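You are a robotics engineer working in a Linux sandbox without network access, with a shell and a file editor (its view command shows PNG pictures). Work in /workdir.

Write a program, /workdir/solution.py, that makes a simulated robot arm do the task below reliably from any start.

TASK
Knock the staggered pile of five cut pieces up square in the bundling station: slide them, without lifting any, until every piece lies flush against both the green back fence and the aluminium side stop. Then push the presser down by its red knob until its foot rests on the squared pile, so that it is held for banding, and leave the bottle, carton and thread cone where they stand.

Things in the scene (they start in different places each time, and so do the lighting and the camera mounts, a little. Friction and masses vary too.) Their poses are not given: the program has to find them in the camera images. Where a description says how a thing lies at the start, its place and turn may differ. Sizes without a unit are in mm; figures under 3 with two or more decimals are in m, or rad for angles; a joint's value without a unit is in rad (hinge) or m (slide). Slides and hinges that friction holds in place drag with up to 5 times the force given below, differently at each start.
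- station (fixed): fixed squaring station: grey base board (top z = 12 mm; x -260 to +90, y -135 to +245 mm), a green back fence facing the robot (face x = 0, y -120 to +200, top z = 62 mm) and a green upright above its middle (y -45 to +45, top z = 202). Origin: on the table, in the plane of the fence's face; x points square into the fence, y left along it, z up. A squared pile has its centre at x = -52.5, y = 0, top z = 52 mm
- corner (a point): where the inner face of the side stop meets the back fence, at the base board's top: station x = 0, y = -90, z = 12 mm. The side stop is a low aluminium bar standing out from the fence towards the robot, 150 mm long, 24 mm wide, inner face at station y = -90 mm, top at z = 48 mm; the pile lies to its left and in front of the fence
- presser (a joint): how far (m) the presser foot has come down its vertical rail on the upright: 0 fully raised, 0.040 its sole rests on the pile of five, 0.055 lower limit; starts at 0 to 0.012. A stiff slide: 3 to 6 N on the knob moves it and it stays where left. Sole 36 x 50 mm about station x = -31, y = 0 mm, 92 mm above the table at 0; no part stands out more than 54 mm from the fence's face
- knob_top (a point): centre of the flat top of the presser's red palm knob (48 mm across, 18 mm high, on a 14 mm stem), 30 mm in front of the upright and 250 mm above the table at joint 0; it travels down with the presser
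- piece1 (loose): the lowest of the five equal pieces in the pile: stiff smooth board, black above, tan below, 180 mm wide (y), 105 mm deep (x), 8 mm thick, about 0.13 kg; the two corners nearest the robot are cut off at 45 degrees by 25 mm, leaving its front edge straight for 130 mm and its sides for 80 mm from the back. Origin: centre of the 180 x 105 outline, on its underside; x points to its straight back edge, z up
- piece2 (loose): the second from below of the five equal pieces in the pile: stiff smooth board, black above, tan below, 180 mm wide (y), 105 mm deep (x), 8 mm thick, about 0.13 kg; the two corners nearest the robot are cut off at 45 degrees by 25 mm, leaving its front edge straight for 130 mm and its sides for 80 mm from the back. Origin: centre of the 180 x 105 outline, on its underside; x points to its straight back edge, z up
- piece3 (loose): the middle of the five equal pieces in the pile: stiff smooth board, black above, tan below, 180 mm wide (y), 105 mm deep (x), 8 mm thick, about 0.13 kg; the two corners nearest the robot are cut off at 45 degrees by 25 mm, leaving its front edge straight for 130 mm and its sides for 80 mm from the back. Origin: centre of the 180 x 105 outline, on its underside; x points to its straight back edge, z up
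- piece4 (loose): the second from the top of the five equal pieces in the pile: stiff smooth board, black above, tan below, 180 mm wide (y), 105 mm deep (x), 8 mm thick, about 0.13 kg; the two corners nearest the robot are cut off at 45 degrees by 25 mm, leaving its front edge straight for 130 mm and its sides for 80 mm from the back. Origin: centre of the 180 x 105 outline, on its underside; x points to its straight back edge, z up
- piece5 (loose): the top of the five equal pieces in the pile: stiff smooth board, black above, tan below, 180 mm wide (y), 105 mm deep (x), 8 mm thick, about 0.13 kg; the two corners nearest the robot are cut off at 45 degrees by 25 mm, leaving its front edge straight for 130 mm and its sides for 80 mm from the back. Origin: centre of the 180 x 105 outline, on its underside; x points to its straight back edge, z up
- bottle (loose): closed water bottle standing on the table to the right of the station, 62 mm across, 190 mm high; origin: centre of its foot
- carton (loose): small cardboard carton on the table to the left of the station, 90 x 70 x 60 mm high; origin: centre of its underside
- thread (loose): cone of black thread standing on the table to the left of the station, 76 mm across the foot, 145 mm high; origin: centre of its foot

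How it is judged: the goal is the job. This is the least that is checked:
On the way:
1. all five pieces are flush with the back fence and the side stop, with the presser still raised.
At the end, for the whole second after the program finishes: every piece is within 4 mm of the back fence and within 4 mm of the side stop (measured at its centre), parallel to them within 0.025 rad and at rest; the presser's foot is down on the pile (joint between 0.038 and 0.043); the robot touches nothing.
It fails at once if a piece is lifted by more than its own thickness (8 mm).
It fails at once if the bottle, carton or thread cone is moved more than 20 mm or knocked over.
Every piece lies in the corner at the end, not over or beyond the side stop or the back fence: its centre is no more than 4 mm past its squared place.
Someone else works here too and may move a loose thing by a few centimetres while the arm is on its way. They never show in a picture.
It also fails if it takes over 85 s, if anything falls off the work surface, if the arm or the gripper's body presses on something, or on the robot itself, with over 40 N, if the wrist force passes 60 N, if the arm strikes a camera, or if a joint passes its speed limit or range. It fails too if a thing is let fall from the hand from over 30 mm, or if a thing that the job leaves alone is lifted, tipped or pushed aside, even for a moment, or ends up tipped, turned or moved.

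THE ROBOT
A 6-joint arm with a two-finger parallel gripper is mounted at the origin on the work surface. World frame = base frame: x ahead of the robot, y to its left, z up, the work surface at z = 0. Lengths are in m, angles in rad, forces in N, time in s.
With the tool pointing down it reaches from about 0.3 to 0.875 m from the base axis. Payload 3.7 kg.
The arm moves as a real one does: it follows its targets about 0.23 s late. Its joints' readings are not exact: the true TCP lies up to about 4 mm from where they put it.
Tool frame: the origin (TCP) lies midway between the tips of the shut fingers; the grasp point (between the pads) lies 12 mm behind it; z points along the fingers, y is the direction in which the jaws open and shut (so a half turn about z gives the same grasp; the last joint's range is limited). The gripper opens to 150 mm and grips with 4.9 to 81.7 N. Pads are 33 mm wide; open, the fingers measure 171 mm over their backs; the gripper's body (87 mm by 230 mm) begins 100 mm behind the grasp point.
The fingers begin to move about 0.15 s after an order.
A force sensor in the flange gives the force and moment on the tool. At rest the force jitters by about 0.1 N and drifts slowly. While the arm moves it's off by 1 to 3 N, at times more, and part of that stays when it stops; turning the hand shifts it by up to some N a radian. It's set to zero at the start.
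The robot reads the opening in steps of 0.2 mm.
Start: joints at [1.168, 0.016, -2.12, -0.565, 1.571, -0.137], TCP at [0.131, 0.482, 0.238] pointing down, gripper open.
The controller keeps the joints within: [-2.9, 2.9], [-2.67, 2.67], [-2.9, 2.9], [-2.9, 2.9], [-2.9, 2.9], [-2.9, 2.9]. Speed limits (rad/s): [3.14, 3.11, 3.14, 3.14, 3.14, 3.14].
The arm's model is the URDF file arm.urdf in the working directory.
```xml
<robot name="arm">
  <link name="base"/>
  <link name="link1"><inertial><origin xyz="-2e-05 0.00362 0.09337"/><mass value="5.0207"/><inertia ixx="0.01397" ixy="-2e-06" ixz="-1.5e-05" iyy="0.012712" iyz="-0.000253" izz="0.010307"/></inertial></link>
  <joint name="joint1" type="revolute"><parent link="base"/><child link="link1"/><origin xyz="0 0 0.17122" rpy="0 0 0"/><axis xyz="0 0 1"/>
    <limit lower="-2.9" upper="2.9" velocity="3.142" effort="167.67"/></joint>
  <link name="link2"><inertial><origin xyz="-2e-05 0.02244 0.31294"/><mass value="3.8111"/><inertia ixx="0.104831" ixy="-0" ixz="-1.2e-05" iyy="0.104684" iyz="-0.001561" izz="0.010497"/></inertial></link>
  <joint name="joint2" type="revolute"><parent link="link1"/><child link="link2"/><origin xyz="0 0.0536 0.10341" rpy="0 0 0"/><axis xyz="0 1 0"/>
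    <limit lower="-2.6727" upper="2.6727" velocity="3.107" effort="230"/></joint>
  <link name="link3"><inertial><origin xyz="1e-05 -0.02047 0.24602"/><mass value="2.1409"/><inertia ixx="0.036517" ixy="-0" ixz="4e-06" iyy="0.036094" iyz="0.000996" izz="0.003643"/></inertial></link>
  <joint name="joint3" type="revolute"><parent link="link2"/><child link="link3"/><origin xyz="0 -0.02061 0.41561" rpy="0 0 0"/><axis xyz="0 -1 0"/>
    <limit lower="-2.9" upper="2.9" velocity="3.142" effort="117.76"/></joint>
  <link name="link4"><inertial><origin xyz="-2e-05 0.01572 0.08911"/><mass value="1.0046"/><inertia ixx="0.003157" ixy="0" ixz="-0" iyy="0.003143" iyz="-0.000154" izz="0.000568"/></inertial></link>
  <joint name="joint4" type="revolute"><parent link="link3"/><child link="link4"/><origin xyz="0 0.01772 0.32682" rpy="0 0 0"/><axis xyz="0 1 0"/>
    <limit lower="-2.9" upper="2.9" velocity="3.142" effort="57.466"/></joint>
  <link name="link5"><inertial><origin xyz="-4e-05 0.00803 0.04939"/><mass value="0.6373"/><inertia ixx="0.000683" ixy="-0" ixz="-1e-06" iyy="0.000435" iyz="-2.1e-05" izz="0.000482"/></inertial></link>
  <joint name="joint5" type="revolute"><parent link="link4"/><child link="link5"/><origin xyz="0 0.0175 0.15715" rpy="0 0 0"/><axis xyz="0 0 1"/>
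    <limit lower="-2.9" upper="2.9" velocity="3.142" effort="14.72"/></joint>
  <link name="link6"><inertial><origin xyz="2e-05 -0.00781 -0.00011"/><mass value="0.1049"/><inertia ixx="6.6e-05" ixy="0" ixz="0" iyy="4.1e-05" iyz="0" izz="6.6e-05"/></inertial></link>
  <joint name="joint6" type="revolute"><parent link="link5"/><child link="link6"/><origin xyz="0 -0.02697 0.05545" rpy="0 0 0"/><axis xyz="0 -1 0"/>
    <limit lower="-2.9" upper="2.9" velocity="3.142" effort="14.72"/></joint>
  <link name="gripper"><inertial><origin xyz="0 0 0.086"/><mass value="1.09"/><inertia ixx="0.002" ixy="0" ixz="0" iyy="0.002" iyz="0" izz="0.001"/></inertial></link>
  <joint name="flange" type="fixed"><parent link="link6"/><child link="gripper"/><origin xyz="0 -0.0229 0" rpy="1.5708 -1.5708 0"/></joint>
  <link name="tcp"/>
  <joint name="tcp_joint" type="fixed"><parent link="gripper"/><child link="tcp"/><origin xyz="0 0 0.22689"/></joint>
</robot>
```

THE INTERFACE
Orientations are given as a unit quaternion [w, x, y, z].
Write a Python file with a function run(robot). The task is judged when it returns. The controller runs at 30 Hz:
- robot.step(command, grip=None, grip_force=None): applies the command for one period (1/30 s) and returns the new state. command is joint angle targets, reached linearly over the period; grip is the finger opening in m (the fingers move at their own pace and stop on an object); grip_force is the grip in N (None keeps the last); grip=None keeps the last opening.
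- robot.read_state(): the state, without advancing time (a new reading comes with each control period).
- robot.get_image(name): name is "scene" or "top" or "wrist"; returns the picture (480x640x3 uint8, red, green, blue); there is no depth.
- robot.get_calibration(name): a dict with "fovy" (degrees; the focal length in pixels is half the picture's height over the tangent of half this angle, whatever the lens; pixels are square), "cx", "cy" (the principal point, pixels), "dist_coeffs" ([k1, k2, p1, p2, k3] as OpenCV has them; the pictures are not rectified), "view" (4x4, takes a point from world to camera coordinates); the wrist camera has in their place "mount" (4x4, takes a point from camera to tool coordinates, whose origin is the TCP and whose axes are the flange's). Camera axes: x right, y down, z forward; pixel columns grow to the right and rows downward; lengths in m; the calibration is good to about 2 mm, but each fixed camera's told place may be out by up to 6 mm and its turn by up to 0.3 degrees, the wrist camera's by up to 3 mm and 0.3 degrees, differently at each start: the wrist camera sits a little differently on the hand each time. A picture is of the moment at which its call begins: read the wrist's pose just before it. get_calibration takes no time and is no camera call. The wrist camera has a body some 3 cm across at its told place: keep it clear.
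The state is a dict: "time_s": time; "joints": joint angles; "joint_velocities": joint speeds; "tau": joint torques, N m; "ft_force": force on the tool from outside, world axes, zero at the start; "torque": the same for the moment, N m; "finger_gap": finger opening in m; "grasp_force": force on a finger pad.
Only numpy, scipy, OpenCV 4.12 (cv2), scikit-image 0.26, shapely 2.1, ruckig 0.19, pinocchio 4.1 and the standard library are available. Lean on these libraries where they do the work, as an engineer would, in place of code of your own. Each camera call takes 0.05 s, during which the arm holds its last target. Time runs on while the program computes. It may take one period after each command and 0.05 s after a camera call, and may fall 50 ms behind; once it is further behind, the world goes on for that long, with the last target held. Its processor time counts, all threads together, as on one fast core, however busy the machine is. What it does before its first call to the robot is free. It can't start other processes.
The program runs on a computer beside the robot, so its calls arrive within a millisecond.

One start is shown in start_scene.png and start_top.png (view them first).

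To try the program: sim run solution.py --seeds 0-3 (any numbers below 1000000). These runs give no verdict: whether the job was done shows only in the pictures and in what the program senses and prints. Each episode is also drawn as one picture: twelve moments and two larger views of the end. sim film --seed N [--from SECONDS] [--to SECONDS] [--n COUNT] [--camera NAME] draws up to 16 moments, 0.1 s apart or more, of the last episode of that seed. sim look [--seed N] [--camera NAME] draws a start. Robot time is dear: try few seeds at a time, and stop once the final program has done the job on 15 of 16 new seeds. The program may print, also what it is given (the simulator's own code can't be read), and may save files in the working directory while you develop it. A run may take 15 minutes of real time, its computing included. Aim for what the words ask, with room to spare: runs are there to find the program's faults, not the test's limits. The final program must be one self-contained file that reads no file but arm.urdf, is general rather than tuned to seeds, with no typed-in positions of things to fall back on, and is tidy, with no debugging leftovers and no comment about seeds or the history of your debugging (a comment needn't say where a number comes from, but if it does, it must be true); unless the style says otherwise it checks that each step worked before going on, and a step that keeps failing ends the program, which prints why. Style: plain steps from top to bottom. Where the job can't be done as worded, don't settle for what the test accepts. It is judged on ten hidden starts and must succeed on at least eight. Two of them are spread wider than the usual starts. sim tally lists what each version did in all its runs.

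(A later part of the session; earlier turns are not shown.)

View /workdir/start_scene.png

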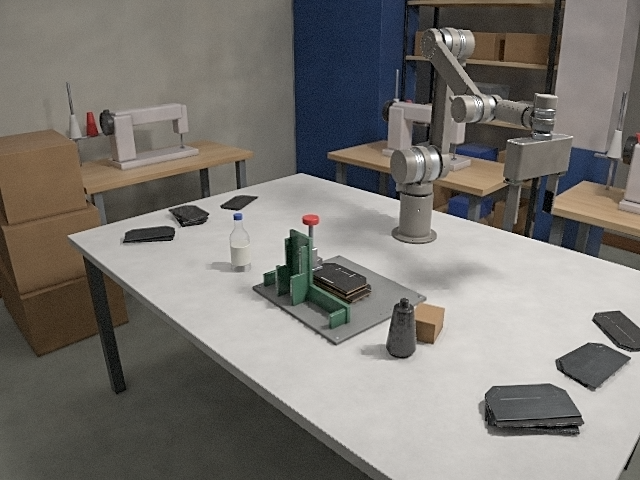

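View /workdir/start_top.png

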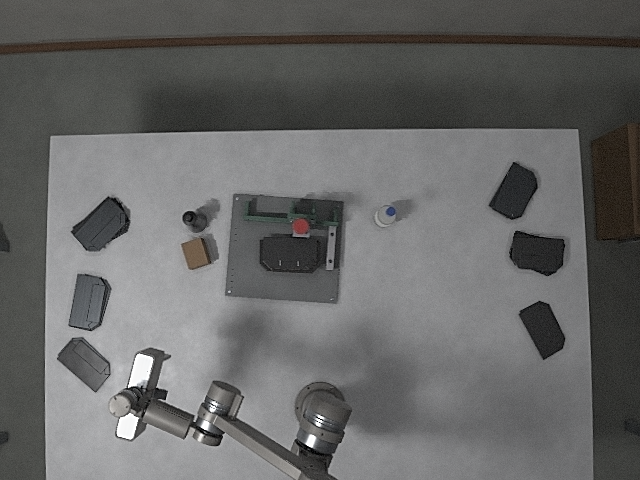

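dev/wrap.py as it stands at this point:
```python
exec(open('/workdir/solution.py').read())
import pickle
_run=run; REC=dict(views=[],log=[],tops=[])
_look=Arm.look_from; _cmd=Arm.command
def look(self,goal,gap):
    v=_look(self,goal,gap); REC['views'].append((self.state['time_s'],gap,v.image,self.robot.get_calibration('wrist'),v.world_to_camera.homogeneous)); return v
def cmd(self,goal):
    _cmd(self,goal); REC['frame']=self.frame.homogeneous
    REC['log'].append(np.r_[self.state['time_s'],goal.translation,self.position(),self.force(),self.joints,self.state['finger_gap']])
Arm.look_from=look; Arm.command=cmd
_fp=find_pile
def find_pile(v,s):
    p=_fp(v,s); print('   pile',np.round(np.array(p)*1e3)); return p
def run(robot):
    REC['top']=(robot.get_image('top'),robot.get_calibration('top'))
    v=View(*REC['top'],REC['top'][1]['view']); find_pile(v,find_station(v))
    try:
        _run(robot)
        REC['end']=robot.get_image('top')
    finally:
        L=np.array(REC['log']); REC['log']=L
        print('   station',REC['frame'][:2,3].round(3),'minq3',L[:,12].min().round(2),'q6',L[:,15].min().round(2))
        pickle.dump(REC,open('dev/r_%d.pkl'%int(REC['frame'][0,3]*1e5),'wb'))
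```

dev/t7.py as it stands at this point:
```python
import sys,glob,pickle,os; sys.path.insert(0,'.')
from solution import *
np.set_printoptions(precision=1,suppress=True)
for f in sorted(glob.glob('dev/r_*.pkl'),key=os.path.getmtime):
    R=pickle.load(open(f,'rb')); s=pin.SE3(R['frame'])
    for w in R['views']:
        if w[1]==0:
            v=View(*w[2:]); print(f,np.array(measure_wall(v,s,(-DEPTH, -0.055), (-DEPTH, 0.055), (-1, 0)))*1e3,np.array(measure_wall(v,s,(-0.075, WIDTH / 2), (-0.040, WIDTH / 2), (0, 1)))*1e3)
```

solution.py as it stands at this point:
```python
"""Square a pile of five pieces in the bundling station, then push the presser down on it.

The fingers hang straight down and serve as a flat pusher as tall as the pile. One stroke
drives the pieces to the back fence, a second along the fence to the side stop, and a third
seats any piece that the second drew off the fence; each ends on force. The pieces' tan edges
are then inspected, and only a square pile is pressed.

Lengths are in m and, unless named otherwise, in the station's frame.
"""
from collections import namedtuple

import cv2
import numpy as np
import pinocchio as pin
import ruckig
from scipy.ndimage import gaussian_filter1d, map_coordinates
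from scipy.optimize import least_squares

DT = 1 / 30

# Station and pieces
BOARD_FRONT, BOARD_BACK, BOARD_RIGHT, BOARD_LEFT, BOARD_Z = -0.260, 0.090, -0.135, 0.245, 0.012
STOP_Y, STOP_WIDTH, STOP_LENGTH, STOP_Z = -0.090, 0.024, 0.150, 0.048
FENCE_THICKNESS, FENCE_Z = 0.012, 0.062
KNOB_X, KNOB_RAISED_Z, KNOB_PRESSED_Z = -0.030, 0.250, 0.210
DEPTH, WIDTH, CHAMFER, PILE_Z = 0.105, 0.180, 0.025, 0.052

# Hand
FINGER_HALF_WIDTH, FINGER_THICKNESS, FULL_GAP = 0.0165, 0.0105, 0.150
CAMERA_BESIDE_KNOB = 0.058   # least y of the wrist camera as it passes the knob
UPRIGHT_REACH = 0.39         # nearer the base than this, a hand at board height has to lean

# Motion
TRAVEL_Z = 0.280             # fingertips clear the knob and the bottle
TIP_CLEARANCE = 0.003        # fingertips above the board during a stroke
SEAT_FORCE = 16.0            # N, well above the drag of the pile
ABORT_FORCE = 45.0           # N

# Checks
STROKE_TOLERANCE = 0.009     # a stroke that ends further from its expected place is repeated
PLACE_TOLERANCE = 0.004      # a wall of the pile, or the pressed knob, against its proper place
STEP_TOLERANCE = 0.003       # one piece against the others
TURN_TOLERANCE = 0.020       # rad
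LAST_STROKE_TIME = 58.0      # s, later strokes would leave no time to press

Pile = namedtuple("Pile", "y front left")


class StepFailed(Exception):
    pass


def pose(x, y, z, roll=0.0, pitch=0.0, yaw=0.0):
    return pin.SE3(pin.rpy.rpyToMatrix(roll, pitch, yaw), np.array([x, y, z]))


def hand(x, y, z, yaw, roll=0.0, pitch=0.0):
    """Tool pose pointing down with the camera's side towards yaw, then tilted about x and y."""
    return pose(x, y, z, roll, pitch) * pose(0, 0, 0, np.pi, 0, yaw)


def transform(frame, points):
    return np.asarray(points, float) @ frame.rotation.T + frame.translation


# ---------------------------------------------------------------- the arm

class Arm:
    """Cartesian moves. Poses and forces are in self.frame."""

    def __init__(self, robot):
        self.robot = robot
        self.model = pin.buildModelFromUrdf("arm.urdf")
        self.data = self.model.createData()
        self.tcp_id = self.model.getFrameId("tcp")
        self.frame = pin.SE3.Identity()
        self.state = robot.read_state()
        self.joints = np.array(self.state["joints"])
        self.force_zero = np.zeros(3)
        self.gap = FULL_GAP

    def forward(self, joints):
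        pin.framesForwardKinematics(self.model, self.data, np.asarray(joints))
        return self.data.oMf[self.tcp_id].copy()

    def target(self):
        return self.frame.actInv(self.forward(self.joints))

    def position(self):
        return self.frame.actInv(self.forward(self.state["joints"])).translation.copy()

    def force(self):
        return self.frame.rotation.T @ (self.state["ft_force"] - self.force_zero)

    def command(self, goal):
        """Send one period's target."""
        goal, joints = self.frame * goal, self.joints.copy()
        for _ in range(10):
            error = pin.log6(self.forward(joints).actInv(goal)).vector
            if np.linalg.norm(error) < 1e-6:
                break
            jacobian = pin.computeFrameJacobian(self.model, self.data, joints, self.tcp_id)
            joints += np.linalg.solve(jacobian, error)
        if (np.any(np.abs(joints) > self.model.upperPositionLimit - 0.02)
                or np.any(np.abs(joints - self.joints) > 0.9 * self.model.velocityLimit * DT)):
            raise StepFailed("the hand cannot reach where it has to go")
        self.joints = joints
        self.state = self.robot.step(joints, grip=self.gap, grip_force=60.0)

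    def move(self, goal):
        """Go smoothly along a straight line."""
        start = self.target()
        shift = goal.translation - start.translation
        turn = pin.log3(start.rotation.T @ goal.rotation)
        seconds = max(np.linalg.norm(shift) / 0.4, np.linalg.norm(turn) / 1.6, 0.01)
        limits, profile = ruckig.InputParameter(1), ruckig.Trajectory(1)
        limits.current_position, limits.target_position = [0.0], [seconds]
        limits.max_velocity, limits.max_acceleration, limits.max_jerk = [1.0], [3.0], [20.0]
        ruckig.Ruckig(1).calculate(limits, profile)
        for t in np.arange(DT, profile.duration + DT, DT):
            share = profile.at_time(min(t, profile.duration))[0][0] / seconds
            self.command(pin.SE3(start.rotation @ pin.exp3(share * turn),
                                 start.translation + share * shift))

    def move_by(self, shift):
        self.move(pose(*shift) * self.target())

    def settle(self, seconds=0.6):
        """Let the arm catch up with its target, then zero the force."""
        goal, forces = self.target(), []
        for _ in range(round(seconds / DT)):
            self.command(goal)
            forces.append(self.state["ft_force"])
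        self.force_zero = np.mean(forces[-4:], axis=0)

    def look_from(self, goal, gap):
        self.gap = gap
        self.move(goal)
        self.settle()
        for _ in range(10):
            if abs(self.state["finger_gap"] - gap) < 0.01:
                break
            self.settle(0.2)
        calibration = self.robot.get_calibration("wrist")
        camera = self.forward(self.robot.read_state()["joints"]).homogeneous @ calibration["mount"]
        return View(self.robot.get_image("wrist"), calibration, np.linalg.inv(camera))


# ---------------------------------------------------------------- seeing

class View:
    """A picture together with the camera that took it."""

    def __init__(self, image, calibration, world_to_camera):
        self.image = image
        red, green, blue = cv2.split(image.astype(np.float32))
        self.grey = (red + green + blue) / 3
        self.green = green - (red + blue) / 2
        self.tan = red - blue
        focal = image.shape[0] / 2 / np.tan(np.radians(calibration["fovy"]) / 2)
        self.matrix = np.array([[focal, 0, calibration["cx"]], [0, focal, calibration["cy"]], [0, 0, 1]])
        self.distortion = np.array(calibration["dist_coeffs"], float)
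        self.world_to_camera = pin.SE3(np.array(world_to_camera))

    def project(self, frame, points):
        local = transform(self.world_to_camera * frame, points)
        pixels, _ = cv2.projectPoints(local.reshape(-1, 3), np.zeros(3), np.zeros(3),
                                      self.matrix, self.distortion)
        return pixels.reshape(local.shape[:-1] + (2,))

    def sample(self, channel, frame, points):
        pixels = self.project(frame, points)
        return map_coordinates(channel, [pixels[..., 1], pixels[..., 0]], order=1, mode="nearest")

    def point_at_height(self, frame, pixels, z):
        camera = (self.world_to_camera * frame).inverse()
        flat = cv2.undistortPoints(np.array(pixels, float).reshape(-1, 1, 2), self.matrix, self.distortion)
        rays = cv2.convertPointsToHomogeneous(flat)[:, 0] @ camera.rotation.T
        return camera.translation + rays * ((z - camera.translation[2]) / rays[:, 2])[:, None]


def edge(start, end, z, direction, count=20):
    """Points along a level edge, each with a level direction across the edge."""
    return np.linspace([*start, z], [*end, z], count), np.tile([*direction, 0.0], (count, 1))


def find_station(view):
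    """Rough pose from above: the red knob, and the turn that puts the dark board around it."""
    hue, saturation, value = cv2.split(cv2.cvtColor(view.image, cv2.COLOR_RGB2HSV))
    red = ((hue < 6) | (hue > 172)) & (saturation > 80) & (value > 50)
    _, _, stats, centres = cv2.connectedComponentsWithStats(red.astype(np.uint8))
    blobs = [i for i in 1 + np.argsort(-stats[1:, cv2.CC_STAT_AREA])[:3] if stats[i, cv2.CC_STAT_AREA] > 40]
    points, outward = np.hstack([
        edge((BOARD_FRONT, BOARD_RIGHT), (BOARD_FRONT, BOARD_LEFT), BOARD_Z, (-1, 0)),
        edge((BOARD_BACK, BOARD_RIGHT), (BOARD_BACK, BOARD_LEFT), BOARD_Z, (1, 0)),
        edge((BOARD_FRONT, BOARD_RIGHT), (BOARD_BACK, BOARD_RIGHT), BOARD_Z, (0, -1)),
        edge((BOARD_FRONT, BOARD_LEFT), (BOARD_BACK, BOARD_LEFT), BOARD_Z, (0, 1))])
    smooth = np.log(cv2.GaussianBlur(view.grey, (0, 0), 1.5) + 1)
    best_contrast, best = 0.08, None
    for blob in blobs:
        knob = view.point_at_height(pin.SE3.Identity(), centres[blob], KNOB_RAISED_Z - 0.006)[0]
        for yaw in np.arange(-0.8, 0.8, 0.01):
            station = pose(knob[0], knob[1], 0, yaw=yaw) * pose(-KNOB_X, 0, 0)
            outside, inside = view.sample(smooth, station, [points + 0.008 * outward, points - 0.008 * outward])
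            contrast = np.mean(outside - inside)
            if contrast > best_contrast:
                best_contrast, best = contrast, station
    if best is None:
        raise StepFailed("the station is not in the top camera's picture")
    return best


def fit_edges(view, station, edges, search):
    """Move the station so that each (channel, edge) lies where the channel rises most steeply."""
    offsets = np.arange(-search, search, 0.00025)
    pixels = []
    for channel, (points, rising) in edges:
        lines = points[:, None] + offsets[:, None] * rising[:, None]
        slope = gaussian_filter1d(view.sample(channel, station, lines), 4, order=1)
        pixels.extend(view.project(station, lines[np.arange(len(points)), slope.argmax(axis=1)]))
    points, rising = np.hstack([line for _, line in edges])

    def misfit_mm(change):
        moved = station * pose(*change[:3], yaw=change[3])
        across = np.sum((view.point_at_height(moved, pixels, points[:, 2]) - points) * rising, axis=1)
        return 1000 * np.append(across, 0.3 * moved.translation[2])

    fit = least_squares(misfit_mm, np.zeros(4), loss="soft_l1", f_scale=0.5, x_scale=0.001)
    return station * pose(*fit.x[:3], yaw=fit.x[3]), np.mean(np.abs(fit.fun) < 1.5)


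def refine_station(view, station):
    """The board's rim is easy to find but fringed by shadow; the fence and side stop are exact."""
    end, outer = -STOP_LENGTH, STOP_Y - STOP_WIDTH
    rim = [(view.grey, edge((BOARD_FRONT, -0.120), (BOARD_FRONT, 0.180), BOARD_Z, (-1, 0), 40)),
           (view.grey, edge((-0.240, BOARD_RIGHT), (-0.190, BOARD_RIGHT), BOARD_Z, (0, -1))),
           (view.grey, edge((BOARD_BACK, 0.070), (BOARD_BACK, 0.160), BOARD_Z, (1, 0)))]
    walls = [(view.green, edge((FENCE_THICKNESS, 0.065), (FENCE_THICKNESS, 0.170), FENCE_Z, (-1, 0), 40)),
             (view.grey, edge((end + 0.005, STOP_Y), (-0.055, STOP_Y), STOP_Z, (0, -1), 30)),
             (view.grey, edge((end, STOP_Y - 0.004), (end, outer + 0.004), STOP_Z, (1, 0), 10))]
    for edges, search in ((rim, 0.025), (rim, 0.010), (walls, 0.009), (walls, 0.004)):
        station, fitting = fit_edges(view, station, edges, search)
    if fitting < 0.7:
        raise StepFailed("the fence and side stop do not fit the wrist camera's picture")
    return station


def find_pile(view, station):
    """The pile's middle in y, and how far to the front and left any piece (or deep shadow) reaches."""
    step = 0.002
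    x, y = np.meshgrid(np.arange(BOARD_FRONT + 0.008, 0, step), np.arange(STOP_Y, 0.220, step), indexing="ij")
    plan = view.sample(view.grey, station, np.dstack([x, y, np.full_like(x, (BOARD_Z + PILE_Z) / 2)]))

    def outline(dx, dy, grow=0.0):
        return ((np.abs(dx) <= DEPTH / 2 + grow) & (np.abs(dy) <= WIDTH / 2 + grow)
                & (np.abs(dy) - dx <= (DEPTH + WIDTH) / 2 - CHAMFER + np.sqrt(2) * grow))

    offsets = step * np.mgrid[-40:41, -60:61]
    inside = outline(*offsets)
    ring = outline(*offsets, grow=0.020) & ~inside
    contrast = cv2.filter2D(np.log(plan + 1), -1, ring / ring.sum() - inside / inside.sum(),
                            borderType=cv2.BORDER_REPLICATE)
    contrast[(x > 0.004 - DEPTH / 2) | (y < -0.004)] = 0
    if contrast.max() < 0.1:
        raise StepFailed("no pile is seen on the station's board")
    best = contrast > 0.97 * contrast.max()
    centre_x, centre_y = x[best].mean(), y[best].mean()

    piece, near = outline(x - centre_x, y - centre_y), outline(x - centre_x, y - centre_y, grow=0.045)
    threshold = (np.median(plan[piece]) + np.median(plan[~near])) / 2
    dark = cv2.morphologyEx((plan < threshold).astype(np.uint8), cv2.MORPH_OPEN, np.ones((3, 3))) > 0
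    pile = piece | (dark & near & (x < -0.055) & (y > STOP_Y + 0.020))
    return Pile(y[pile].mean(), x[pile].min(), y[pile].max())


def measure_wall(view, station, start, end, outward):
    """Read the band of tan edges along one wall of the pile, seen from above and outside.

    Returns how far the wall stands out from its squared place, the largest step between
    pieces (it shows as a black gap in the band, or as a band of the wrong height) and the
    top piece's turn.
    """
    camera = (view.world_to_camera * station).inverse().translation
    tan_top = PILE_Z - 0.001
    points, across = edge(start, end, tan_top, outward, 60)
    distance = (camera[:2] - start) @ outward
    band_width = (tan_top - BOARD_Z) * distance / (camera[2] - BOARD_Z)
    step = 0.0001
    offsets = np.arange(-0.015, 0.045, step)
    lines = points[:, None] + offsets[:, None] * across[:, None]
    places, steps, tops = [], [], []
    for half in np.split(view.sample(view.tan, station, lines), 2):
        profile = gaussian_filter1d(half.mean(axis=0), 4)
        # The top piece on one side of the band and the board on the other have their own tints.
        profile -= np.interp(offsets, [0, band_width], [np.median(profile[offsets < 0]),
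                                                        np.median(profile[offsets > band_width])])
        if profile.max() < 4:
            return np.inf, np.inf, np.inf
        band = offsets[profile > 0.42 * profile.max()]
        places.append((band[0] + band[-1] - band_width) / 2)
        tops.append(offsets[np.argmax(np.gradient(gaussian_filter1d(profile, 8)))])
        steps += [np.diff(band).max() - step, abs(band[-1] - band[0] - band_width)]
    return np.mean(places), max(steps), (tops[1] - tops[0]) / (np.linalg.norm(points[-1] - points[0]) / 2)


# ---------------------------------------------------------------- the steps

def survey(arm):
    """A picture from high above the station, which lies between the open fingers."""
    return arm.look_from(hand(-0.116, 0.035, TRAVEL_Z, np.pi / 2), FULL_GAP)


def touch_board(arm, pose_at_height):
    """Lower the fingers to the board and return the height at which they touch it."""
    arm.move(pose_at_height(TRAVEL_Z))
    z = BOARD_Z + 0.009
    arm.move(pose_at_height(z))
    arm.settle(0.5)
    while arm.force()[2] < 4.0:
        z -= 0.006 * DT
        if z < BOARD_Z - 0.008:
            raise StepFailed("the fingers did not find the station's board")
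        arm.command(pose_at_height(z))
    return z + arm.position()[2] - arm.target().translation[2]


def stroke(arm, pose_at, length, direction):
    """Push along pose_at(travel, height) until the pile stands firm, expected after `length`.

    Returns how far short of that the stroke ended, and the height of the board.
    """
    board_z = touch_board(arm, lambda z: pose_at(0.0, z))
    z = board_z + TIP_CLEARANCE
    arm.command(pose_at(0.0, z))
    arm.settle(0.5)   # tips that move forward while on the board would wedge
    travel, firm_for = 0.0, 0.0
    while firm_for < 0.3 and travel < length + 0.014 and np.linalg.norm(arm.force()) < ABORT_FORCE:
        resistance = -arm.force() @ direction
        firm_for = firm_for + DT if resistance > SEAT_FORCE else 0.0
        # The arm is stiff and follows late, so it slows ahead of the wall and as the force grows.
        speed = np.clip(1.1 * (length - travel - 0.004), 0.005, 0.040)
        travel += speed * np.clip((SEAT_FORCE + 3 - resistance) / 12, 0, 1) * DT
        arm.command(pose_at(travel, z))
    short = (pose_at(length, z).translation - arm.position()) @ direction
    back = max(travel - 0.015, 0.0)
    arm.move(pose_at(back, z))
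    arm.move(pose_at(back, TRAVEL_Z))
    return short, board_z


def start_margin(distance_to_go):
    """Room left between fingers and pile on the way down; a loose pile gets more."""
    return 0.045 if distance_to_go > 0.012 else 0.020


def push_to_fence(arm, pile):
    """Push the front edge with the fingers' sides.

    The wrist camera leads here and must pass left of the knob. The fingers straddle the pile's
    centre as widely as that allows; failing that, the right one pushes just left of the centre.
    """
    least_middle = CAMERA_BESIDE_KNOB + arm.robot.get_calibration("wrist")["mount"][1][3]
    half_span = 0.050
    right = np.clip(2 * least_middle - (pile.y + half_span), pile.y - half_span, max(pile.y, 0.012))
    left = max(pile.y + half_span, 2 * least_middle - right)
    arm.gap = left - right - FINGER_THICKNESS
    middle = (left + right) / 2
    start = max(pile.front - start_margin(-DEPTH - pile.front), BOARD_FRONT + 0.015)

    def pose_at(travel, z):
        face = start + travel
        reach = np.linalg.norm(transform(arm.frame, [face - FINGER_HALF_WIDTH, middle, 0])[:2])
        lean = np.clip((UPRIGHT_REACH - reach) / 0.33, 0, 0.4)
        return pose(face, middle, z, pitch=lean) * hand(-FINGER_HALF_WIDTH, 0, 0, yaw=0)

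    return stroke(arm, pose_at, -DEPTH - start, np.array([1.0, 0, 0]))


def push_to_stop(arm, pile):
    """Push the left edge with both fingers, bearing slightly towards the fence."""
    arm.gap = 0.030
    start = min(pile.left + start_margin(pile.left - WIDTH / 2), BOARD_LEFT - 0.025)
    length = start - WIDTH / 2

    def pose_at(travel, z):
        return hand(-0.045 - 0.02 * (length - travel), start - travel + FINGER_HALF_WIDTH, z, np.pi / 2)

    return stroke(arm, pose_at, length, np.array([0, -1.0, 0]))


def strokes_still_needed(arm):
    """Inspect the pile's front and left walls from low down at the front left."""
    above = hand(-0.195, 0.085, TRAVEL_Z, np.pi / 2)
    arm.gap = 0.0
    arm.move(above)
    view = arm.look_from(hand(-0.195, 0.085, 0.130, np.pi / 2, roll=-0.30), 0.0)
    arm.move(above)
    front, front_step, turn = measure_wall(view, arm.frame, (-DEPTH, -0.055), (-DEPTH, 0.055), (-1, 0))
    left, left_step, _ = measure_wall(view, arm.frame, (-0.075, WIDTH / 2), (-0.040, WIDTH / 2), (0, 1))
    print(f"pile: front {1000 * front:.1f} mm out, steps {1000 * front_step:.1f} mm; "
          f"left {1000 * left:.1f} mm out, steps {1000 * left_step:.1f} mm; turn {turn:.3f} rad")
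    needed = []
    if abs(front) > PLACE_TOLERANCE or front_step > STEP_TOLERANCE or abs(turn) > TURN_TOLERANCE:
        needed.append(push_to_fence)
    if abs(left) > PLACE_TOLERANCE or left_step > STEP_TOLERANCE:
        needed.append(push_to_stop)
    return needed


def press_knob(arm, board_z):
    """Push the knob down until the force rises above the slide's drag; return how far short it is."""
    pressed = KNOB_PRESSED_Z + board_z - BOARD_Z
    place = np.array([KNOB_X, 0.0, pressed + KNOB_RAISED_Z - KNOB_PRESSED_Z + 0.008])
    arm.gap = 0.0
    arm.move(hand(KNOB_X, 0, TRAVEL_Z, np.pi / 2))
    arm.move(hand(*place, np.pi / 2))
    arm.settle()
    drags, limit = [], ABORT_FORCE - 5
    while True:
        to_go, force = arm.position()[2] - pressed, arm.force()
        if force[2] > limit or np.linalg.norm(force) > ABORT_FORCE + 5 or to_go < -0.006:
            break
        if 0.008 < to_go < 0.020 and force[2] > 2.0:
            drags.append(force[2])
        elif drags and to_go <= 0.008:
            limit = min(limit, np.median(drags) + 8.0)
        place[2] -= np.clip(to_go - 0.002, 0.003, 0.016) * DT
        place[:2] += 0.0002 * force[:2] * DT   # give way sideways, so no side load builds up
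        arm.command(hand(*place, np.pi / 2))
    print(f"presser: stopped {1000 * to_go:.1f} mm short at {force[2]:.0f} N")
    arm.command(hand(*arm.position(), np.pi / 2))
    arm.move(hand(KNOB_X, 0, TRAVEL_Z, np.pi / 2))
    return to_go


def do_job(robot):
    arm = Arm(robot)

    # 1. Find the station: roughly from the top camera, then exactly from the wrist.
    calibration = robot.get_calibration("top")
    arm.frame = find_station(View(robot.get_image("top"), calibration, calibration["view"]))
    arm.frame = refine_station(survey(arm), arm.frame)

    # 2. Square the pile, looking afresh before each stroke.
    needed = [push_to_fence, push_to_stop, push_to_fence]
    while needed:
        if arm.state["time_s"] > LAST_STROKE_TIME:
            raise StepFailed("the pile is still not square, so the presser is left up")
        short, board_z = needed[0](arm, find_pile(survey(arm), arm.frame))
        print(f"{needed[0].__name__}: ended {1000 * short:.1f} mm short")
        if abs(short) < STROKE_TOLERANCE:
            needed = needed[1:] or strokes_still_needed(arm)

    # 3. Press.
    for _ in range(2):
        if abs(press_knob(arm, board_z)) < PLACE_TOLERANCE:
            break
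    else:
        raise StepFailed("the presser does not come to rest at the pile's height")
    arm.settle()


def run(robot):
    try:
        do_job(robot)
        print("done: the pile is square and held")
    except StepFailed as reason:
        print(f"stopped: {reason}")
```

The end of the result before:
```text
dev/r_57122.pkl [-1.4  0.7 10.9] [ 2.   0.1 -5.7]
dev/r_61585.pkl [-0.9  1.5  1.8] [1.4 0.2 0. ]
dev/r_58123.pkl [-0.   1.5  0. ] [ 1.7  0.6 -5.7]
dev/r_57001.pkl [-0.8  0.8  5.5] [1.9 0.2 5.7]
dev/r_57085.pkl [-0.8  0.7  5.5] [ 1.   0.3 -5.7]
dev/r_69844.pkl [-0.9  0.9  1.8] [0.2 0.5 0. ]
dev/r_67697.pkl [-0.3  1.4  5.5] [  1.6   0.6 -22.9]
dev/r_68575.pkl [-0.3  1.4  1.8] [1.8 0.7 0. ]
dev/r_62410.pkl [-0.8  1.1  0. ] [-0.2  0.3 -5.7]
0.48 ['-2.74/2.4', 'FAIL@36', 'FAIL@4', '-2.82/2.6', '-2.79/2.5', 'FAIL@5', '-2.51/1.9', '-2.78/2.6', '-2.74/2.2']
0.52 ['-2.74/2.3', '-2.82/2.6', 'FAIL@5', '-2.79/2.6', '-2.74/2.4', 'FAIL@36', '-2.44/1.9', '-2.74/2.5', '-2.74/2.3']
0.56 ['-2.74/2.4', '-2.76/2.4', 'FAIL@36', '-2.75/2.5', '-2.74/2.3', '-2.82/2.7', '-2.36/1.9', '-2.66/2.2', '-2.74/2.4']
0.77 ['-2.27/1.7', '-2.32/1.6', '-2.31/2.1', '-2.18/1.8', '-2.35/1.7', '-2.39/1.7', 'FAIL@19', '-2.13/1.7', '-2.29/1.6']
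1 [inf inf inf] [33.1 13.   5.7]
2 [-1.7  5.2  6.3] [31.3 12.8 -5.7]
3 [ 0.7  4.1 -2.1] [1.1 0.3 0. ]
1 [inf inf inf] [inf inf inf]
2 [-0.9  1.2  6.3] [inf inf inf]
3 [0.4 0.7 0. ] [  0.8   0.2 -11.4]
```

```bash
cd /workdir; python3 - <<'E'
s=open('solution.py').read()
a=s.index("    def command(self"); b=s.index("    def settle(")
s=s[:a]+'''    def reach(self, x, y):
        """Distance of a place from the base axis."""
        return np.linalg.norm(transform(self.frame, [x, y, 0])[:2])

    def inverse(self, goal, joints):
        goal = self.frame * goal
        for _ in range(15):
            error = pin.log6(self.forward(joints).actInv(goal)).vector
            if np.linalg.norm(error) < 1e-6 and np.all(np.abs(joints) < self.model.upperPositionLimit - 0.02):
                return joints
            jacobian = pin.computeFrameJacobian(self.model, self.data, joints, self.tcp_id)
            joints = joints + np.linalg.solve(jacobian, error)
        raise StepFailed("the hand cannot reach where it has to go")

    def command(self, goal):
        """Send one period's target."""
        self.joints = self.inverse(goal, self.joints)
        self.state = self.robot.step(self.joints, grip=self.gap, grip_force=60.0)

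    def move(self, goal):
        """Go smoothly along a straight line, within the speeds allowed to hand and joints."""
        start = self.target()
        shift = goal.translation - start.translation
        turn = pin.log3(start.rotation.T @ goal.rotation)

        def along(share):
            return pin.SE3(start.rotation @ pin.exp3(share * turn), start.translation + share * shift)

        path, parts = [self.joints], 20
        for part in range(1, parts + 1):
            path.append(self.inverse(along(part / parts), path[-1]))
        seconds = max(np.linalg.norm(shift) / HAND_SPEED,
                      parts * np.abs(np.diff(path, axis=0)).max() / JOINT_SPEED, DT)
        limits, profile = ruckig.InputParameter(1), ruckig.Trajectory(1)
        limits.current_position, limits.target_position = [0.0], [seconds]
        limits.max_velocity, limits.max_acceleration, limits.max_jerk = [1.0], [3.0], [20.0]
        ruckig.Ruckig(1).calculate(limits, profile)
        for t in np.arange(DT, profile.duration + DT, DT):
            self.command(along(profile.at_time(min(t, profile.duration))[0][0] / seconds))

'''+s[b:]
s=s.replace("# Motion\n","# Motion\nHAND_SPEED, JOINT_SPEED = 0.4, 2.2   # m/s, rad/s\n")
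s=s.replace("""        reach = np.linalg.norm(transform(arm.frame, [face - FINGER_HALF_WIDTH, middle, 0])[:2])
        lean = np.clip((UPRIGHT_REACH - reach) / 0.33, 0, 0.4)""","""        lean = np.clip((UPRIGHT_REACH - arm.reach(face - FINGER_HALF_WIDTH, middle)) / 0.33, 0, 0.4)""")
s=s.replace("""    above = hand(-0.195, 0.085, TRAVEL_Z, np.pi / 2)
""","""    x, y = -0.195, 0.085
    z = 0.130 + 0.5 * max(UPRIGHT_REACH - arm.reach(x, y), 0)   # the arm cannot get as low near its base
    above = hand(x, y, TRAVEL_Z, np.pi / 2)
""").replace("hand(-0.195, 0.085, 0.130, np.pi / 2, roll=-0.30), 0.0)","hand(x, y, z, np.pi / 2, roll=-0.30), 0.0)")
open('solution.py','w').write(s)
t=open('dev/t9.py').read()
t=t.replace("hand(-0.195, 0.085, 0.130, np.pi","hand(-0.195, 0.085, 0.130+0.5*max(UPRIGHT_REACH-a.reach(-.195,.085),0), np.pi")
open('dev/t9.py','w').write(t)
w=open('dev/wrap.py').read()
for n,b in (('L',.035),('R',-.035)):
    open(f'dev/wrap{n}.py','w').write(w.replace("return p\n",f"return p._replace(y=p.y+({b} if len(REC['views'])==2 else 0))\n"))
E
python3 dev/t9.py | tail -4; sim run dev/wrapL.py --seeds 25; sim run dev/wrapR.py --seeds 26
```

```text
0.48 ['-2.74/2.2', '-2.80/2.2', 'FAIL@4', '-2.82/2.2', '-2.79/2.2', 'FAIL@6', '-2.51/2.2', '-2.78/2.2', '-2.74/2.2']
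0.52 ['-2.74/2.2', '-2.77/2.2', 'FAIL@36', '-2.79/2.2', '-2.74/2.2', '-2.79/2.2', '-2.44/2.2', '-2.74/2.2', '-2.74/2.2']
0.56 ['-2.74/2.2', '-2.76/2.2', '-2.84/2.2', '-2.75/2.2', '-2.74/2.2', '-2.77/2.2', '-2.36/2.2', '-2.66/2.2', '-2.74/2.2']
0.77 ['-2.27/2.2', '-2.32/2.2', '-2.31/2.2', '-2.18/2.2', '-2.35/2.2', '-2.39/2.2', 'FAIL@18', '-2.13/2.2', '-2.29/2.2']
seed 25: ran (58.77 s)
  peaks (forces smoothed over 0.04 s; joint_speed as a share of its limit): {'wrist_N': 33.22, 'joint_speed': 0.67}
  printed:
       pile [  40. -196.  146.]
       pile [  39. -192.  144.]
    push_to_fence: ended -2.2 mm short
       pile [  44. -128.  142.]
    push_to_stop: ended 3.5 mm short
       pile [  25. -132.  122.]
    push_to_fence: ended -2.2 mm short
    pile: front -1.3 mm out, steps 0.9 mm; left 0.5 mm out, steps 0.5 mm; turn 0.000 rad
    presser: stopped 1.0 mm short at 16 N
    done: the pile is square and held
       station [ 0.677 -0.128] minq3 -2.61 q6 -1.82
seed 25 drawn, picture: /workdir/pics/film_41_25.png
1 run
seed 26: ran (56.07 s)
  peaks (forces smoothed over 0.04 s; joint_speed as a share of its limit): {'wrist_N': 35.24, 'joint_speed': 0.67}
  printed:
       pile [  48. -150.  148.]
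       pile [  60. -152.  162.]
    push_to_fence: ended -0.5 mm short
       pile [  53. -112.  150.]
    push_to_stop: ended 6.5 mm short
       pile [   5. -118.   94.]
    push_to_fence: ended -1.0 mm short
    pile: front -1.0 mm out, steps 0.8 mm; left 1.1 mm out, steps 0.4 mm; turn 0.005 rad
    presser: stopped 0.9 mm short at 17 N
    done: the pile is square and held
       station [0.687 0.036] minq3 -2.47 q6 -1.7
seed 26 drawn, picture: /workdir/pics/film_42_26.png
1 run
```

```bash
cd /workdir; sed -i 's/STROKE_TOLERANCE = 0.009/STROKE_TOLERANCE = 0.011/; s/travel < length + 0.014/travel < length + 0.016/' solution.py; sed 's/^import pickle/import pickle; UPRIGHT_REACH=0.445/' dev/wrap.py > dev/wrapN.py; sim run dev/wrapN.py --seeds 14; sed -n '1,55p;165,470p' solution.py
```

```text
seed 14: ran (56.67 s)
  peaks (forces smoothed over 0.04 s; joint_speed as a share of its limit): {'wrist_N': 29.2, 'joint_speed': 0.67}
  printed:
       pile [  61. -172.  164.]
       pile [  62. -168.  164.]
    push_to_fence: ended 0.9 mm short
       pile [  67. -126.  164.]
    push_to_stop: ended 4.4 mm short
       pile [  21. -126.  112.]
    push_to_fence: ended 0.8 mm short
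    pile: front -1.4 mm out, steps 0.4 mm; left 0.4 mm out, steps 1.5 mm; turn 0.000 rad
    presser: stopped 1.3 mm short at 18 N
    done: the pile is square and held
       station [ 0.582 -0.11 ] minq3 -2.65 q6 -2.06
seed 14 drawn, picture: /workdir/pics/film_43_14.png
1 run
"""Square a pile of five pieces in the bundling station, then push the presser down on it.

The fingers hang straight down and serve as a flat pusher as tall as the pile. One stroke
drives the pieces to the back fence, a second along the fence to the side stop, and a third
seats any piece that the second drew off the fence; each ends on force. The pieces' tan edges
are then inspected, and only a square pile is pressed.

Lengths are in m and, unless named otherwise, in the station's frame.
"""
from collections import namedtuple

import cv2
import numpy as np
import pinocchio as pin
import ruckig
from scipy.ndimage import gaussian_filter1d, map_coordinates
from scipy.optimize import least_squares

DT = 1 / 30

# Station and pieces
BOARD_FRONT, BOARD_BACK, BOARD_RIGHT, BOARD_LEFT, BOARD_Z = -0.260, 0.090, -0.135, 0.245, 0.012
STOP_Y, STOP_WIDTH, STOP_LENGTH, STOP_Z = -0.090, 0.024, 0.150, 0.048
FENCE_THICKNESS, FENCE_Z = 0.012, 0.062
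KNOB_X, KNOB_RAISED_Z, KNOB_PRESSED_Z = -0.030, 0.250, 0.210
DEPTH, WIDTH, CHAMFER, PILE_Z = 0.105, 0.180, 0.025, 0.052

# Hand
FINGER_HALF_WIDTH, FINGER_THICKNESS, FULL_GAP = 0.0165, 0.0105, 0.150
CAMERA_BESIDE_KNOB = 0.058   # least y of the wrist camera as it passes the knob
UPRIGHT_REACH = 0.39         # nearer the base than this, a hand at board height has to lean

# Motion
HAND_SPEED, JOINT_SPEED = 0.4, 2.2   # m/s, rad/s
TRAVEL_Z = 0.280             # fingertips clear the knob and the bottle
TIP_CLEARANCE = 0.003        # fingertips above the board during a stroke
SEAT_FORCE = 16.0            # N, well above the drag of the pile
ABORT_FORCE = 45.0           # N

# Checks
STROKE_TOLERANCE = 0.011     # a stroke that ends further from its expected place is repeated
PLACE_TOLERANCE = 0.004      # a wall of the pile, or the pressed knob, against its proper place
STEP_TOLERANCE = 0.003       # one piece against the others
TURN_TOLERANCE = 0.020       # rad
LAST_STROKE_TIME = 58.0      # s, later strokes would leave no time to press

Pile = namedtuple("Pile", "y front left")


class StepFailed(Exception):
    pass


def pose(x, y, z, roll=0.0, pitch=0.0, yaw=0.0):
    return pin.SE3(pin.rpy.rpyToMatrix(roll, pitch, yaw), np.array([x, y, z]))
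        self.grey = (red + green + blue) / 3
        self.green = green - (red + blue) / 2
        self.tan = red - blue
        focal = image.shape[0] / 2 / np.tan(np.radians(calibration["fovy"]) / 2)
        self.matrix = np.array([[focal, 0, calibration["cx"]], [0, focal, calibration["cy"]], [0, 0, 1]])
        self.distortion = np.array(calibration["dist_coeffs"], float)
        self.world_to_camera = pin.SE3(np.array(world_to_camera))

    def project(self, frame, points):
        local = transform(self.world_to_camera * frame, points)
        pixels, _ = cv2.projectPoints(local.reshape(-1, 3), np.zeros(3), np.zeros(3),
                                      self.matrix, self.distortion)
        return pixels.reshape(local.shape[:-1] + (2,))

    def sample(self, channel, frame, points):
        pixels = self.project(frame, points)
        return map_coordinates(channel, [pixels[..., 1], pixels[..., 0]], order=1, mode="nearest")

    def point_at_height(self, frame, pixels, z):
        camera = (self.world_to_camera * frame).inverse()
        flat = cv2.undistortPoints(np.array(pixels, float).reshape(-1, 1, 2), self.matrix, self.distortion)
        rays = cv2.convertPointsToHomogeneous(flat)[:, 0] @ camera.rotation.T
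        return camera.translation + rays * ((z - camera.translation[2]) / rays[:, 2])[:, None]


def edge(start, end, z, direction, count=20):
    """Points along a level edge, each with a level direction across the edge."""
    return np.linspace([*start, z], [*end, z], count), np.tile([*direction, 0.0], (count, 1))


def find_station(view):
    """Rough pose from above: the red knob, and the turn that puts the dark board around it."""
    hue, saturation, value = cv2.split(cv2.cvtColor(view.image, cv2.COLOR_RGB2HSV))
    red = ((hue < 6) | (hue > 172)) & (saturation > 80) & (value > 50)
    _, _, stats, centres = cv2.connectedComponentsWithStats(red.astype(np.uint8))
    blobs = [i for i in 1 + np.argsort(-stats[1:, cv2.CC_STAT_AREA])[:3] if stats[i, cv2.CC_STAT_AREA] > 40]
    points, outward = np.hstack([
        edge((BOARD_FRONT, BOARD_RIGHT), (BOARD_FRONT, BOARD_LEFT), BOARD_Z, (-1, 0)),
        edge((BOARD_BACK, BOARD_RIGHT), (BOARD_BACK, BOARD_LEFT), BOARD_Z, (1, 0)),
        edge((BOARD_FRONT, BOARD_RIGHT), (BOARD_BACK, BOARD_RIGHT), BOARD_Z, (0, -1)),
        edge((BOARD_FRONT, BOARD_LEFT), (BOARD_BACK, BOARD_LEFT), BOARD_Z, (0, 1))])
    smooth = np.log(cv2.GaussianBlur(view.grey, (0, 0), 1.5) + 1)
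    best_contrast, best = 0.08, None
    for blob in blobs:
        knob = view.point_at_height(pin.SE3.Identity(), centres[blob], KNOB_RAISED_Z - 0.006)[0]
        for yaw in np.arange(-0.8, 0.8, 0.01):
            station = pose(knob[0], knob[1], 0, yaw=yaw) * pose(-KNOB_X, 0, 0)
            outside, inside = view.sample(smooth, station, [points + 0.008 * outward, points - 0.008 * outward])
            contrast = np.mean(outside - inside)
            if contrast > best_contrast:
                best_contrast, best = contrast, station
    if best is None:
        raise StepFailed("the station is not in the top camera's picture")
    return best


def fit_edges(view, station, edges, search):
    """Move the station so that each (channel, edge) lies where the channel rises most steeply."""
    offsets = np.arange(-search, search, 0.00025)
    pixels = []
    for channel, (points, rising) in edges:
        lines = points[:, None] + offsets[:, None] * rising[:, None]
        slope = gaussian_filter1d(view.sample(channel, station, lines), 4, order=1)
        pixels.extend(view.project(station, lines[np.arange(len(points)), slope.argmax(axis=1)]))
    points, rising = np.hstack([line for _, line in edges])

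    def misfit_mm(change):
        moved = station * pose(*change[:3], yaw=change[3])
        across = np.sum((view.point_at_height(moved, pixels, points[:, 2]) - points) * rising, axis=1)
        return 1000 * np.append(across, 0.3 * moved.translation[2])

    fit = least_squares(misfit_mm, np.zeros(4), loss="soft_l1", f_scale=0.5, x_scale=0.001)
    return station * pose(*fit.x[:3], yaw=fit.x[3]), np.mean(np.abs(fit.fun) < 1.5)


def refine_station(view, station):
    """The board's rim is easy to find but fringed by shadow; the fence and side stop are exact."""
    end, outer = -STOP_LENGTH, STOP_Y - STOP_WIDTH
    rim = [(view.grey, edge((BOARD_FRONT, -0.120), (BOARD_FRONT, 0.180), BOARD_Z, (-1, 0), 40)),
           (view.grey, edge((-0.240, BOARD_RIGHT), (-0.190, BOARD_RIGHT), BOARD_Z, (0, -1))),
           (view.grey, edge((BOARD_BACK, 0.070), (BOARD_BACK, 0.160), BOARD_Z, (1, 0)))]
    walls = [(view.green, edge((FENCE_THICKNESS, 0.065), (FENCE_THICKNESS, 0.170), FENCE_Z, (-1, 0), 40)),
             (view.grey, edge((end + 0.005, STOP_Y), (-0.055, STOP_Y), STOP_Z, (0, -1), 30)),
             (view.grey, edge((end, STOP_Y - 0.004), (end, outer + 0.004), STOP_Z, (1, 0), 10))]
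    for edges, search in ((rim, 0.025), (rim, 0.010), (walls, 0.009), (walls, 0.004)):
        station, fitting = fit_edges(view, station, edges, search)
    if fitting < 0.7:
        raise StepFailed("the fence and side stop do not fit the wrist camera's picture")
    return station


def find_pile(view, station):
    """The pile's middle in y, and how far to the front and left any piece (or deep shadow) reaches."""
    step = 0.002
    x, y = np.meshgrid(np.arange(BOARD_FRONT + 0.008, 0, step), np.arange(STOP_Y, 0.220, step), indexing="ij")
    plan = view.sample(view.grey, station, np.dstack([x, y, np.full_like(x, (BOARD_Z + PILE_Z) / 2)]))

    def outline(dx, dy, grow=0.0):
        return ((np.abs(dx) <= DEPTH / 2 + grow) & (np.abs(dy) <= WIDTH / 2 + grow)
                & (np.abs(dy) - dx <= (DEPTH + WIDTH) / 2 - CHAMFER + np.sqrt(2) * grow))

    offsets = step * np.mgrid[-40:41, -60:61]
    inside = outline(*offsets)
    ring = outline(*offsets, grow=0.020) & ~inside
    contrast = cv2.filter2D(np.log(plan + 1), -1, ring / ring.sum() - inside / inside.sum(),
                            borderType=cv2.BORDER_REPLICATE)
    contrast[(x > 0.004 - DEPTH / 2) | (y < -0.004)] = 0
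    if contrast.max() < 0.1:
        raise StepFailed("no pile is seen on the station's board")
    best = contrast > 0.97 * contrast.max()
    centre_x, centre_y = x[best].mean(), y[best].mean()

    piece, near = outline(x - centre_x, y - centre_y), outline(x - centre_x, y - centre_y, grow=0.045)
    threshold = (np.median(plan[piece]) + np.median(plan[~near])) / 2
    dark = cv2.morphologyEx((plan < threshold).astype(np.uint8), cv2.MORPH_OPEN, np.ones((3, 3))) > 0
    pile = piece | (dark & near & (x < -0.055) & (y > STOP_Y + 0.020))
    return Pile(y[pile].mean(), x[pile].min(), y[pile].max())


def measure_wall(view, station, start, end, outward):
    """Read the band of tan edges along one wall of the pile, seen from above and outside.

    Returns how far the wall stands out from its squared place, the largest step between
    pieces (it shows as a black gap in the band, or as a band of the wrong height) and the
    top piece's turn.
    """
    camera = (view.world_to_camera * station).inverse().translation
    tan_top = PILE_Z - 0.001
    points, across = edge(start, end, tan_top, outward, 60)
    distance = (camera[:2] - start) @ outward
    band_width = (tan_top - BOARD_Z) * distance / (camera[2] - BOARD_Z)
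    step = 0.0001
    offsets = np.arange(-0.015, 0.045, step)
    lines = points[:, None] + offsets[:, None] * across[:, None]
    places, steps, tops = [], [], []
    for half in np.split(view.sample(view.tan, station, lines), 2):
        profile = gaussian_filter1d(half.mean(axis=0), 4)
        # The top piece on one side of the band and the board on the other have their own tints.
        profile -= np.interp(offsets, [0, band_width], [np.median(profile[offsets < 0]),
                                                        np.median(profile[offsets > band_width])])
        if profile.max() < 4:
            return np.inf, np.inf, np.inf
        band = offsets[profile > 0.42 * profile.max()]
        places.append((band[0] + band[-1] - band_width) / 2)
        tops.append(offsets[np.argmax(np.gradient(gaussian_filter1d(profile, 8)))])
        steps += [np.diff(band).max() - step, abs(band[-1] - band[0] - band_width)]
    return np.mean(places), max(steps), (tops[1] - tops[0]) / (np.linalg.norm(points[-1] - points[0]) / 2)


# ---------------------------------------------------------------- the steps

def survey(arm):
    """A picture from high above the station, which lies between the open fingers."""
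    return arm.look_from(hand(-0.116, 0.035, TRAVEL_Z, np.pi / 2), FULL_GAP)


def touch_board(arm, pose_at_height):
    """Lower the fingers to the board and return the height at which they touch it."""
    arm.move(pose_at_height(TRAVEL_Z))
    z = BOARD_Z + 0.009
    arm.move(pose_at_height(z))
    arm.settle(0.5)
    while arm.force()[2] < 4.0:
        z -= 0.006 * DT
        if z < BOARD_Z - 0.008:
            raise StepFailed("the fingers did not find the station's board")
        arm.command(pose_at_height(z))
    return z + arm.position()[2] - arm.target().translation[2]


def stroke(arm, pose_at, length, direction):
    """Push along pose_at(travel, height) until the pile stands firm, expected after `length`.

    Returns how far short of that the stroke ended, and the height of the board.
    """
    board_z = touch_board(arm, lambda z: pose_at(0.0, z))
    z = board_z + TIP_CLEARANCE
    arm.command(pose_at(0.0, z))
    arm.settle(0.5)   # tips that move forward while on the board would wedge
    travel, firm_for = 0.0, 0.0
    while firm_for < 0.3 and travel < length + 0.016 and np.linalg.norm(arm.force()) < ABORT_FORCE:
        resistance = -arm.force() @ direction
        firm_for = firm_for + DT if resistance > SEAT_FORCE else 0.0
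        # The arm is stiff and follows late, so it slows ahead of the wall and as the force grows.
        speed = np.clip(1.1 * (length - travel - 0.004), 0.005, 0.040)
        travel += speed * np.clip((SEAT_FORCE + 3 - resistance) / 12, 0, 1) * DT
        arm.command(pose_at(travel, z))
    short = (pose_at(length, z).translation - arm.position()) @ direction
    back = max(travel - 0.015, 0.0)
    arm.move(pose_at(back, z))
    arm.move(pose_at(back, TRAVEL_Z))
    return short, board_z


def start_margin(distance_to_go):
    """Room left between fingers and pile on the way down; a loose pile gets more."""
    return 0.045 if distance_to_go > 0.012 else 0.020


def push_to_fence(arm, pile):
    """Push the front edge with the fingers' sides.

    The wrist camera leads here and must pass left of the knob. The fingers straddle the pile's
    centre as widely as that allows; failing that, the right one pushes just left of the centre.
    """
    least_middle = CAMERA_BESIDE_KNOB + arm.robot.get_calibration("wrist")["mount"][1][3]
    half_span = 0.050
    right = np.clip(2 * least_middle - (pile.y + half_span), pile.y - half_span, max(pile.y, 0.012))
    left = max(pile.y + half_span, 2 * least_middle - right)
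    arm.gap = left - right - FINGER_THICKNESS
    middle = (left + right) / 2
    start = max(pile.front - start_margin(-DEPTH - pile.front), BOARD_FRONT + 0.015)

    def pose_at(travel, z):
        face = start + travel
        lean = np.clip((UPRIGHT_REACH - arm.reach(face - FINGER_HALF_WIDTH, middle)) / 0.33, 0, 0.4)
        return pose(face, middle, z, pitch=lean) * hand(-FINGER_HALF_WIDTH, 0, 0, yaw=0)

    return stroke(arm, pose_at, -DEPTH - start, np.array([1.0, 0, 0]))


def push_to_stop(arm, pile):
    """Push the left edge with both fingers, bearing slightly towards the fence."""
    arm.gap = 0.030
    start = min(pile.left + start_margin(pile.left - WIDTH / 2), BOARD_LEFT - 0.025)
    length = start - WIDTH / 2

    def pose_at(travel, z):
        return hand(-0.045 - 0.02 * (length - travel), start - travel + FINGER_HALF_WIDTH, z, np.pi / 2)

    return stroke(arm, pose_at, length, np.array([0, -1.0, 0]))


def strokes_still_needed(arm):
    """Inspect the pile's front and left walls from low down at the front left."""
    x, y = -0.195, 0.085
    z = 0.130 + 0.5 * max(UPRIGHT_REACH - arm.reach(x, y), 0)   # the arm cannot get as low near its base
    above = hand(x, y, TRAVEL_Z, np.pi / 2)
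    arm.gap = 0.0
    arm.move(above)
    view = arm.look_from(hand(x, y, z, np.pi / 2, roll=-0.30), 0.0)
    arm.move(above)
    front, front_step, turn = measure_wall(view, arm.frame, (-DEPTH, -0.055), (-DEPTH, 0.055), (-1, 0))
    left, left_step, _ = measure_wall(view, arm.frame, (-0.075, WIDTH / 2), (-0.040, WIDTH / 2), (0, 1))
    print(f"pile: front {1000 * front:.1f} mm out, steps {1000 * front_step:.1f} mm; "
          f"left {1000 * left:.1f} mm out, steps {1000 * left_step:.1f} mm; turn {turn:.3f} rad")
    needed = []
    if abs(front) > PLACE_TOLERANCE or front_step > STEP_TOLERANCE or abs(turn) > TURN_TOLERANCE:
        needed.append(push_to_fence)
    if abs(left) > PLACE_TOLERANCE or left_step > STEP_TOLERANCE:
        needed.append(push_to_stop)
    return needed


def press_knob(arm, board_z):
    """Push the knob down until the force rises above the slide's drag; return how far short it is."""
    pressed = KNOB_PRESSED_Z + board_z - BOARD_Z
    place = np.array([KNOB_X, 0.0, pressed + KNOB_RAISED_Z - KNOB_PRESSED_Z + 0.008])
    arm.gap = 0.0
    arm.move(hand(KNOB_X, 0, TRAVEL_Z, np.pi / 2))
    arm.move(hand(*place, np.pi / 2))
    arm.settle()
    drags, limit = [], ABORT_FORCE - 5
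    while True:
        to_go, force = arm.position()[2] - pressed, arm.force()
        if force[2] > limit or np.linalg.norm(force) > ABORT_FORCE + 5 or to_go < -0.006:
            break
        if 0.008 < to_go < 0.020 and force[2] > 2.0:
            drags.append(force[2])
        elif drags and to_go <= 0.008:
            limit = min(limit, np.median(drags) + 8.0)
        place[2] -= np.clip(to_go - 0.002, 0.003, 0.016) * DT
        place[:2] += 0.0002 * force[:2] * DT   # give way sideways, so no side load builds up
        arm.command(hand(*place, np.pi / 2))
    print(f"presser: stopped {1000 * to_go:.1f} mm short at {force[2]:.0f} N")
    arm.command(hand(*arm.position(), np.pi / 2))
    arm.move(hand(KNOB_X, 0, TRAVEL_Z, np.pi / 2))
    return to_go


def do_job(robot):
    arm = Arm(robot)

    # 1. Find the station: roughly from the top camera, then exactly from the wrist.
    calibration = robot.get_calibration("top")
    arm.frame = find_station(View(robot.get_image("top"), calibration, calibration["view"]))
    arm.frame = refine_station(survey(arm), arm.frame)

    # 2. Square the pile, looking afresh before each stroke.
    needed = [push_to_fence, push_to_stop, push_to_fence]
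    while needed:
        if arm.state["time_s"] > LAST_STROKE_TIME:
            raise StepFailed("the pile is still not square, so the presser is left up")
        short, board_z = needed[0](arm, find_pile(survey(arm), arm.frame))
        print(f"{needed[0].__name__}: ended {1000 * short:.1f} mm short")
        if abs(short) < STROKE_TOLERANCE:
            needed = needed[1:] or strokes_still_needed(arm)

    # 3. Press.
    for _ in range(2):
        if abs(press_knob(arm, board_z)) < PLACE_TOLERANCE:
            break
    else:
        raise StepFailed("the presser does not come to rest at the pile's height")
    arm.settle()
```

```bash
cd /workdir; sed -i 's/(saturation > 80)/(saturation > 60)/' solution.py; python3 - <<'E'
import sys,glob,pickle; sys.path.insert(0,'.')
from solution import *
D=[pickle.load(open(f,'rb')) for f in glob.glob('dev/top_*.pkl')]+[(R['top'],R['frame']) for R in (pickle.load(open(f,'rb')) for f in glob.glob('dev/r_*.pkl')) if 'top' in R]
e=[pin.SE3(S).actInv(find_station(View(im,c,c['view']))) for (im,c),S in D]
print(len(e),max(np.linalg.norm(d.translation) for d in e),max(abs(pin.log3(d.rotation)[2]) for d in e))
E
sim run solution.py --seeds 101-104
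```

```text
28 0.014713755837235377 0.02000000000000003
seed 101: ran (58.83 s)
  peaks (forces smoothed over 0.04 s; joint_speed as a share of its limit): {'wrist_N': 34.36, 'joint_speed': 0.67}
  printed:
    push_to_fence: ended 0.6 mm short
    push_to_stop: ended 4.2 mm short
    push_to_fence: ended 0.4 mm short
    pile: front -1.3 mm out, steps 0.7 mm; left 1.7 mm out, steps 0.5 mm; turn 0.005 rad
    presser: stopped 1.0 mm short at 19 N
    done: the pile is square and held
seed 102: ran (56.03 s)
  peaks (forces smoothed over 0.04 s; joint_speed as a share of its limit): {'wrist_N': 29.92, 'joint_speed': 0.67}
  printed:
    push_to_fence: ended 0.8 mm short
    push_to_stop: ended 0.8 mm short
    push_to_fence: ended 0.8 mm short
    pile: front 0.4 mm out, steps 1.3 mm; left -0.2 mm out, steps 0.4 mm; turn 0.002 rad
    presser: stopped 1.4 mm short at 18 N
    done: the pile is square and held
seed 103: ran (54.33 s)
  peaks (forces smoothed over 0.04 s; joint_speed as a share of its limit): {'wrist_N': 29.08, 'joint_speed': 0.67}
  printed:
    push_to_fence: ended 2.5 mm short
    push_to_stop: ended 5.3 mm short
    push_to_fence: ended 2.2 mm short
    pile: front -0.7 mm out, steps 1.1 mm; left 0.8 mm out, steps 0.6 mm; turn 0.004 rad
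    presser: stopped 0.9 mm short at 19 N
    done: the pile is square and held
seed 104: ran (56.2 s)
  peaks (forces smoothed over 0.04 s; joint_speed as a share of its limit): {'wrist_N': 35.98, 'joint_speed': 0.67}
  printed:
    push_to_fence: ended 0.9 mm short
    push_to_stop: ended 4.4 mm short
    push_to_fence: ended 0.6 mm short
    pile: front 0.2 mm out, steps 1.8 mm; left 2.0 mm out, steps 2.7 mm; turn 0.007 rad
    presser: stopped 0.9 mm short at 19 N
    done: the pile is square and held
seed 101 drawn, picture: /workdir/pics/film_47_101.png
seed 102 drawn, picture: /workdir/pics/film_47_102.png
seed 103 drawn, picture: /workdir/pics/film_47_103.png
seed 104 drawn, picture: /workdir/pics/film_47_104.png
4 run
```

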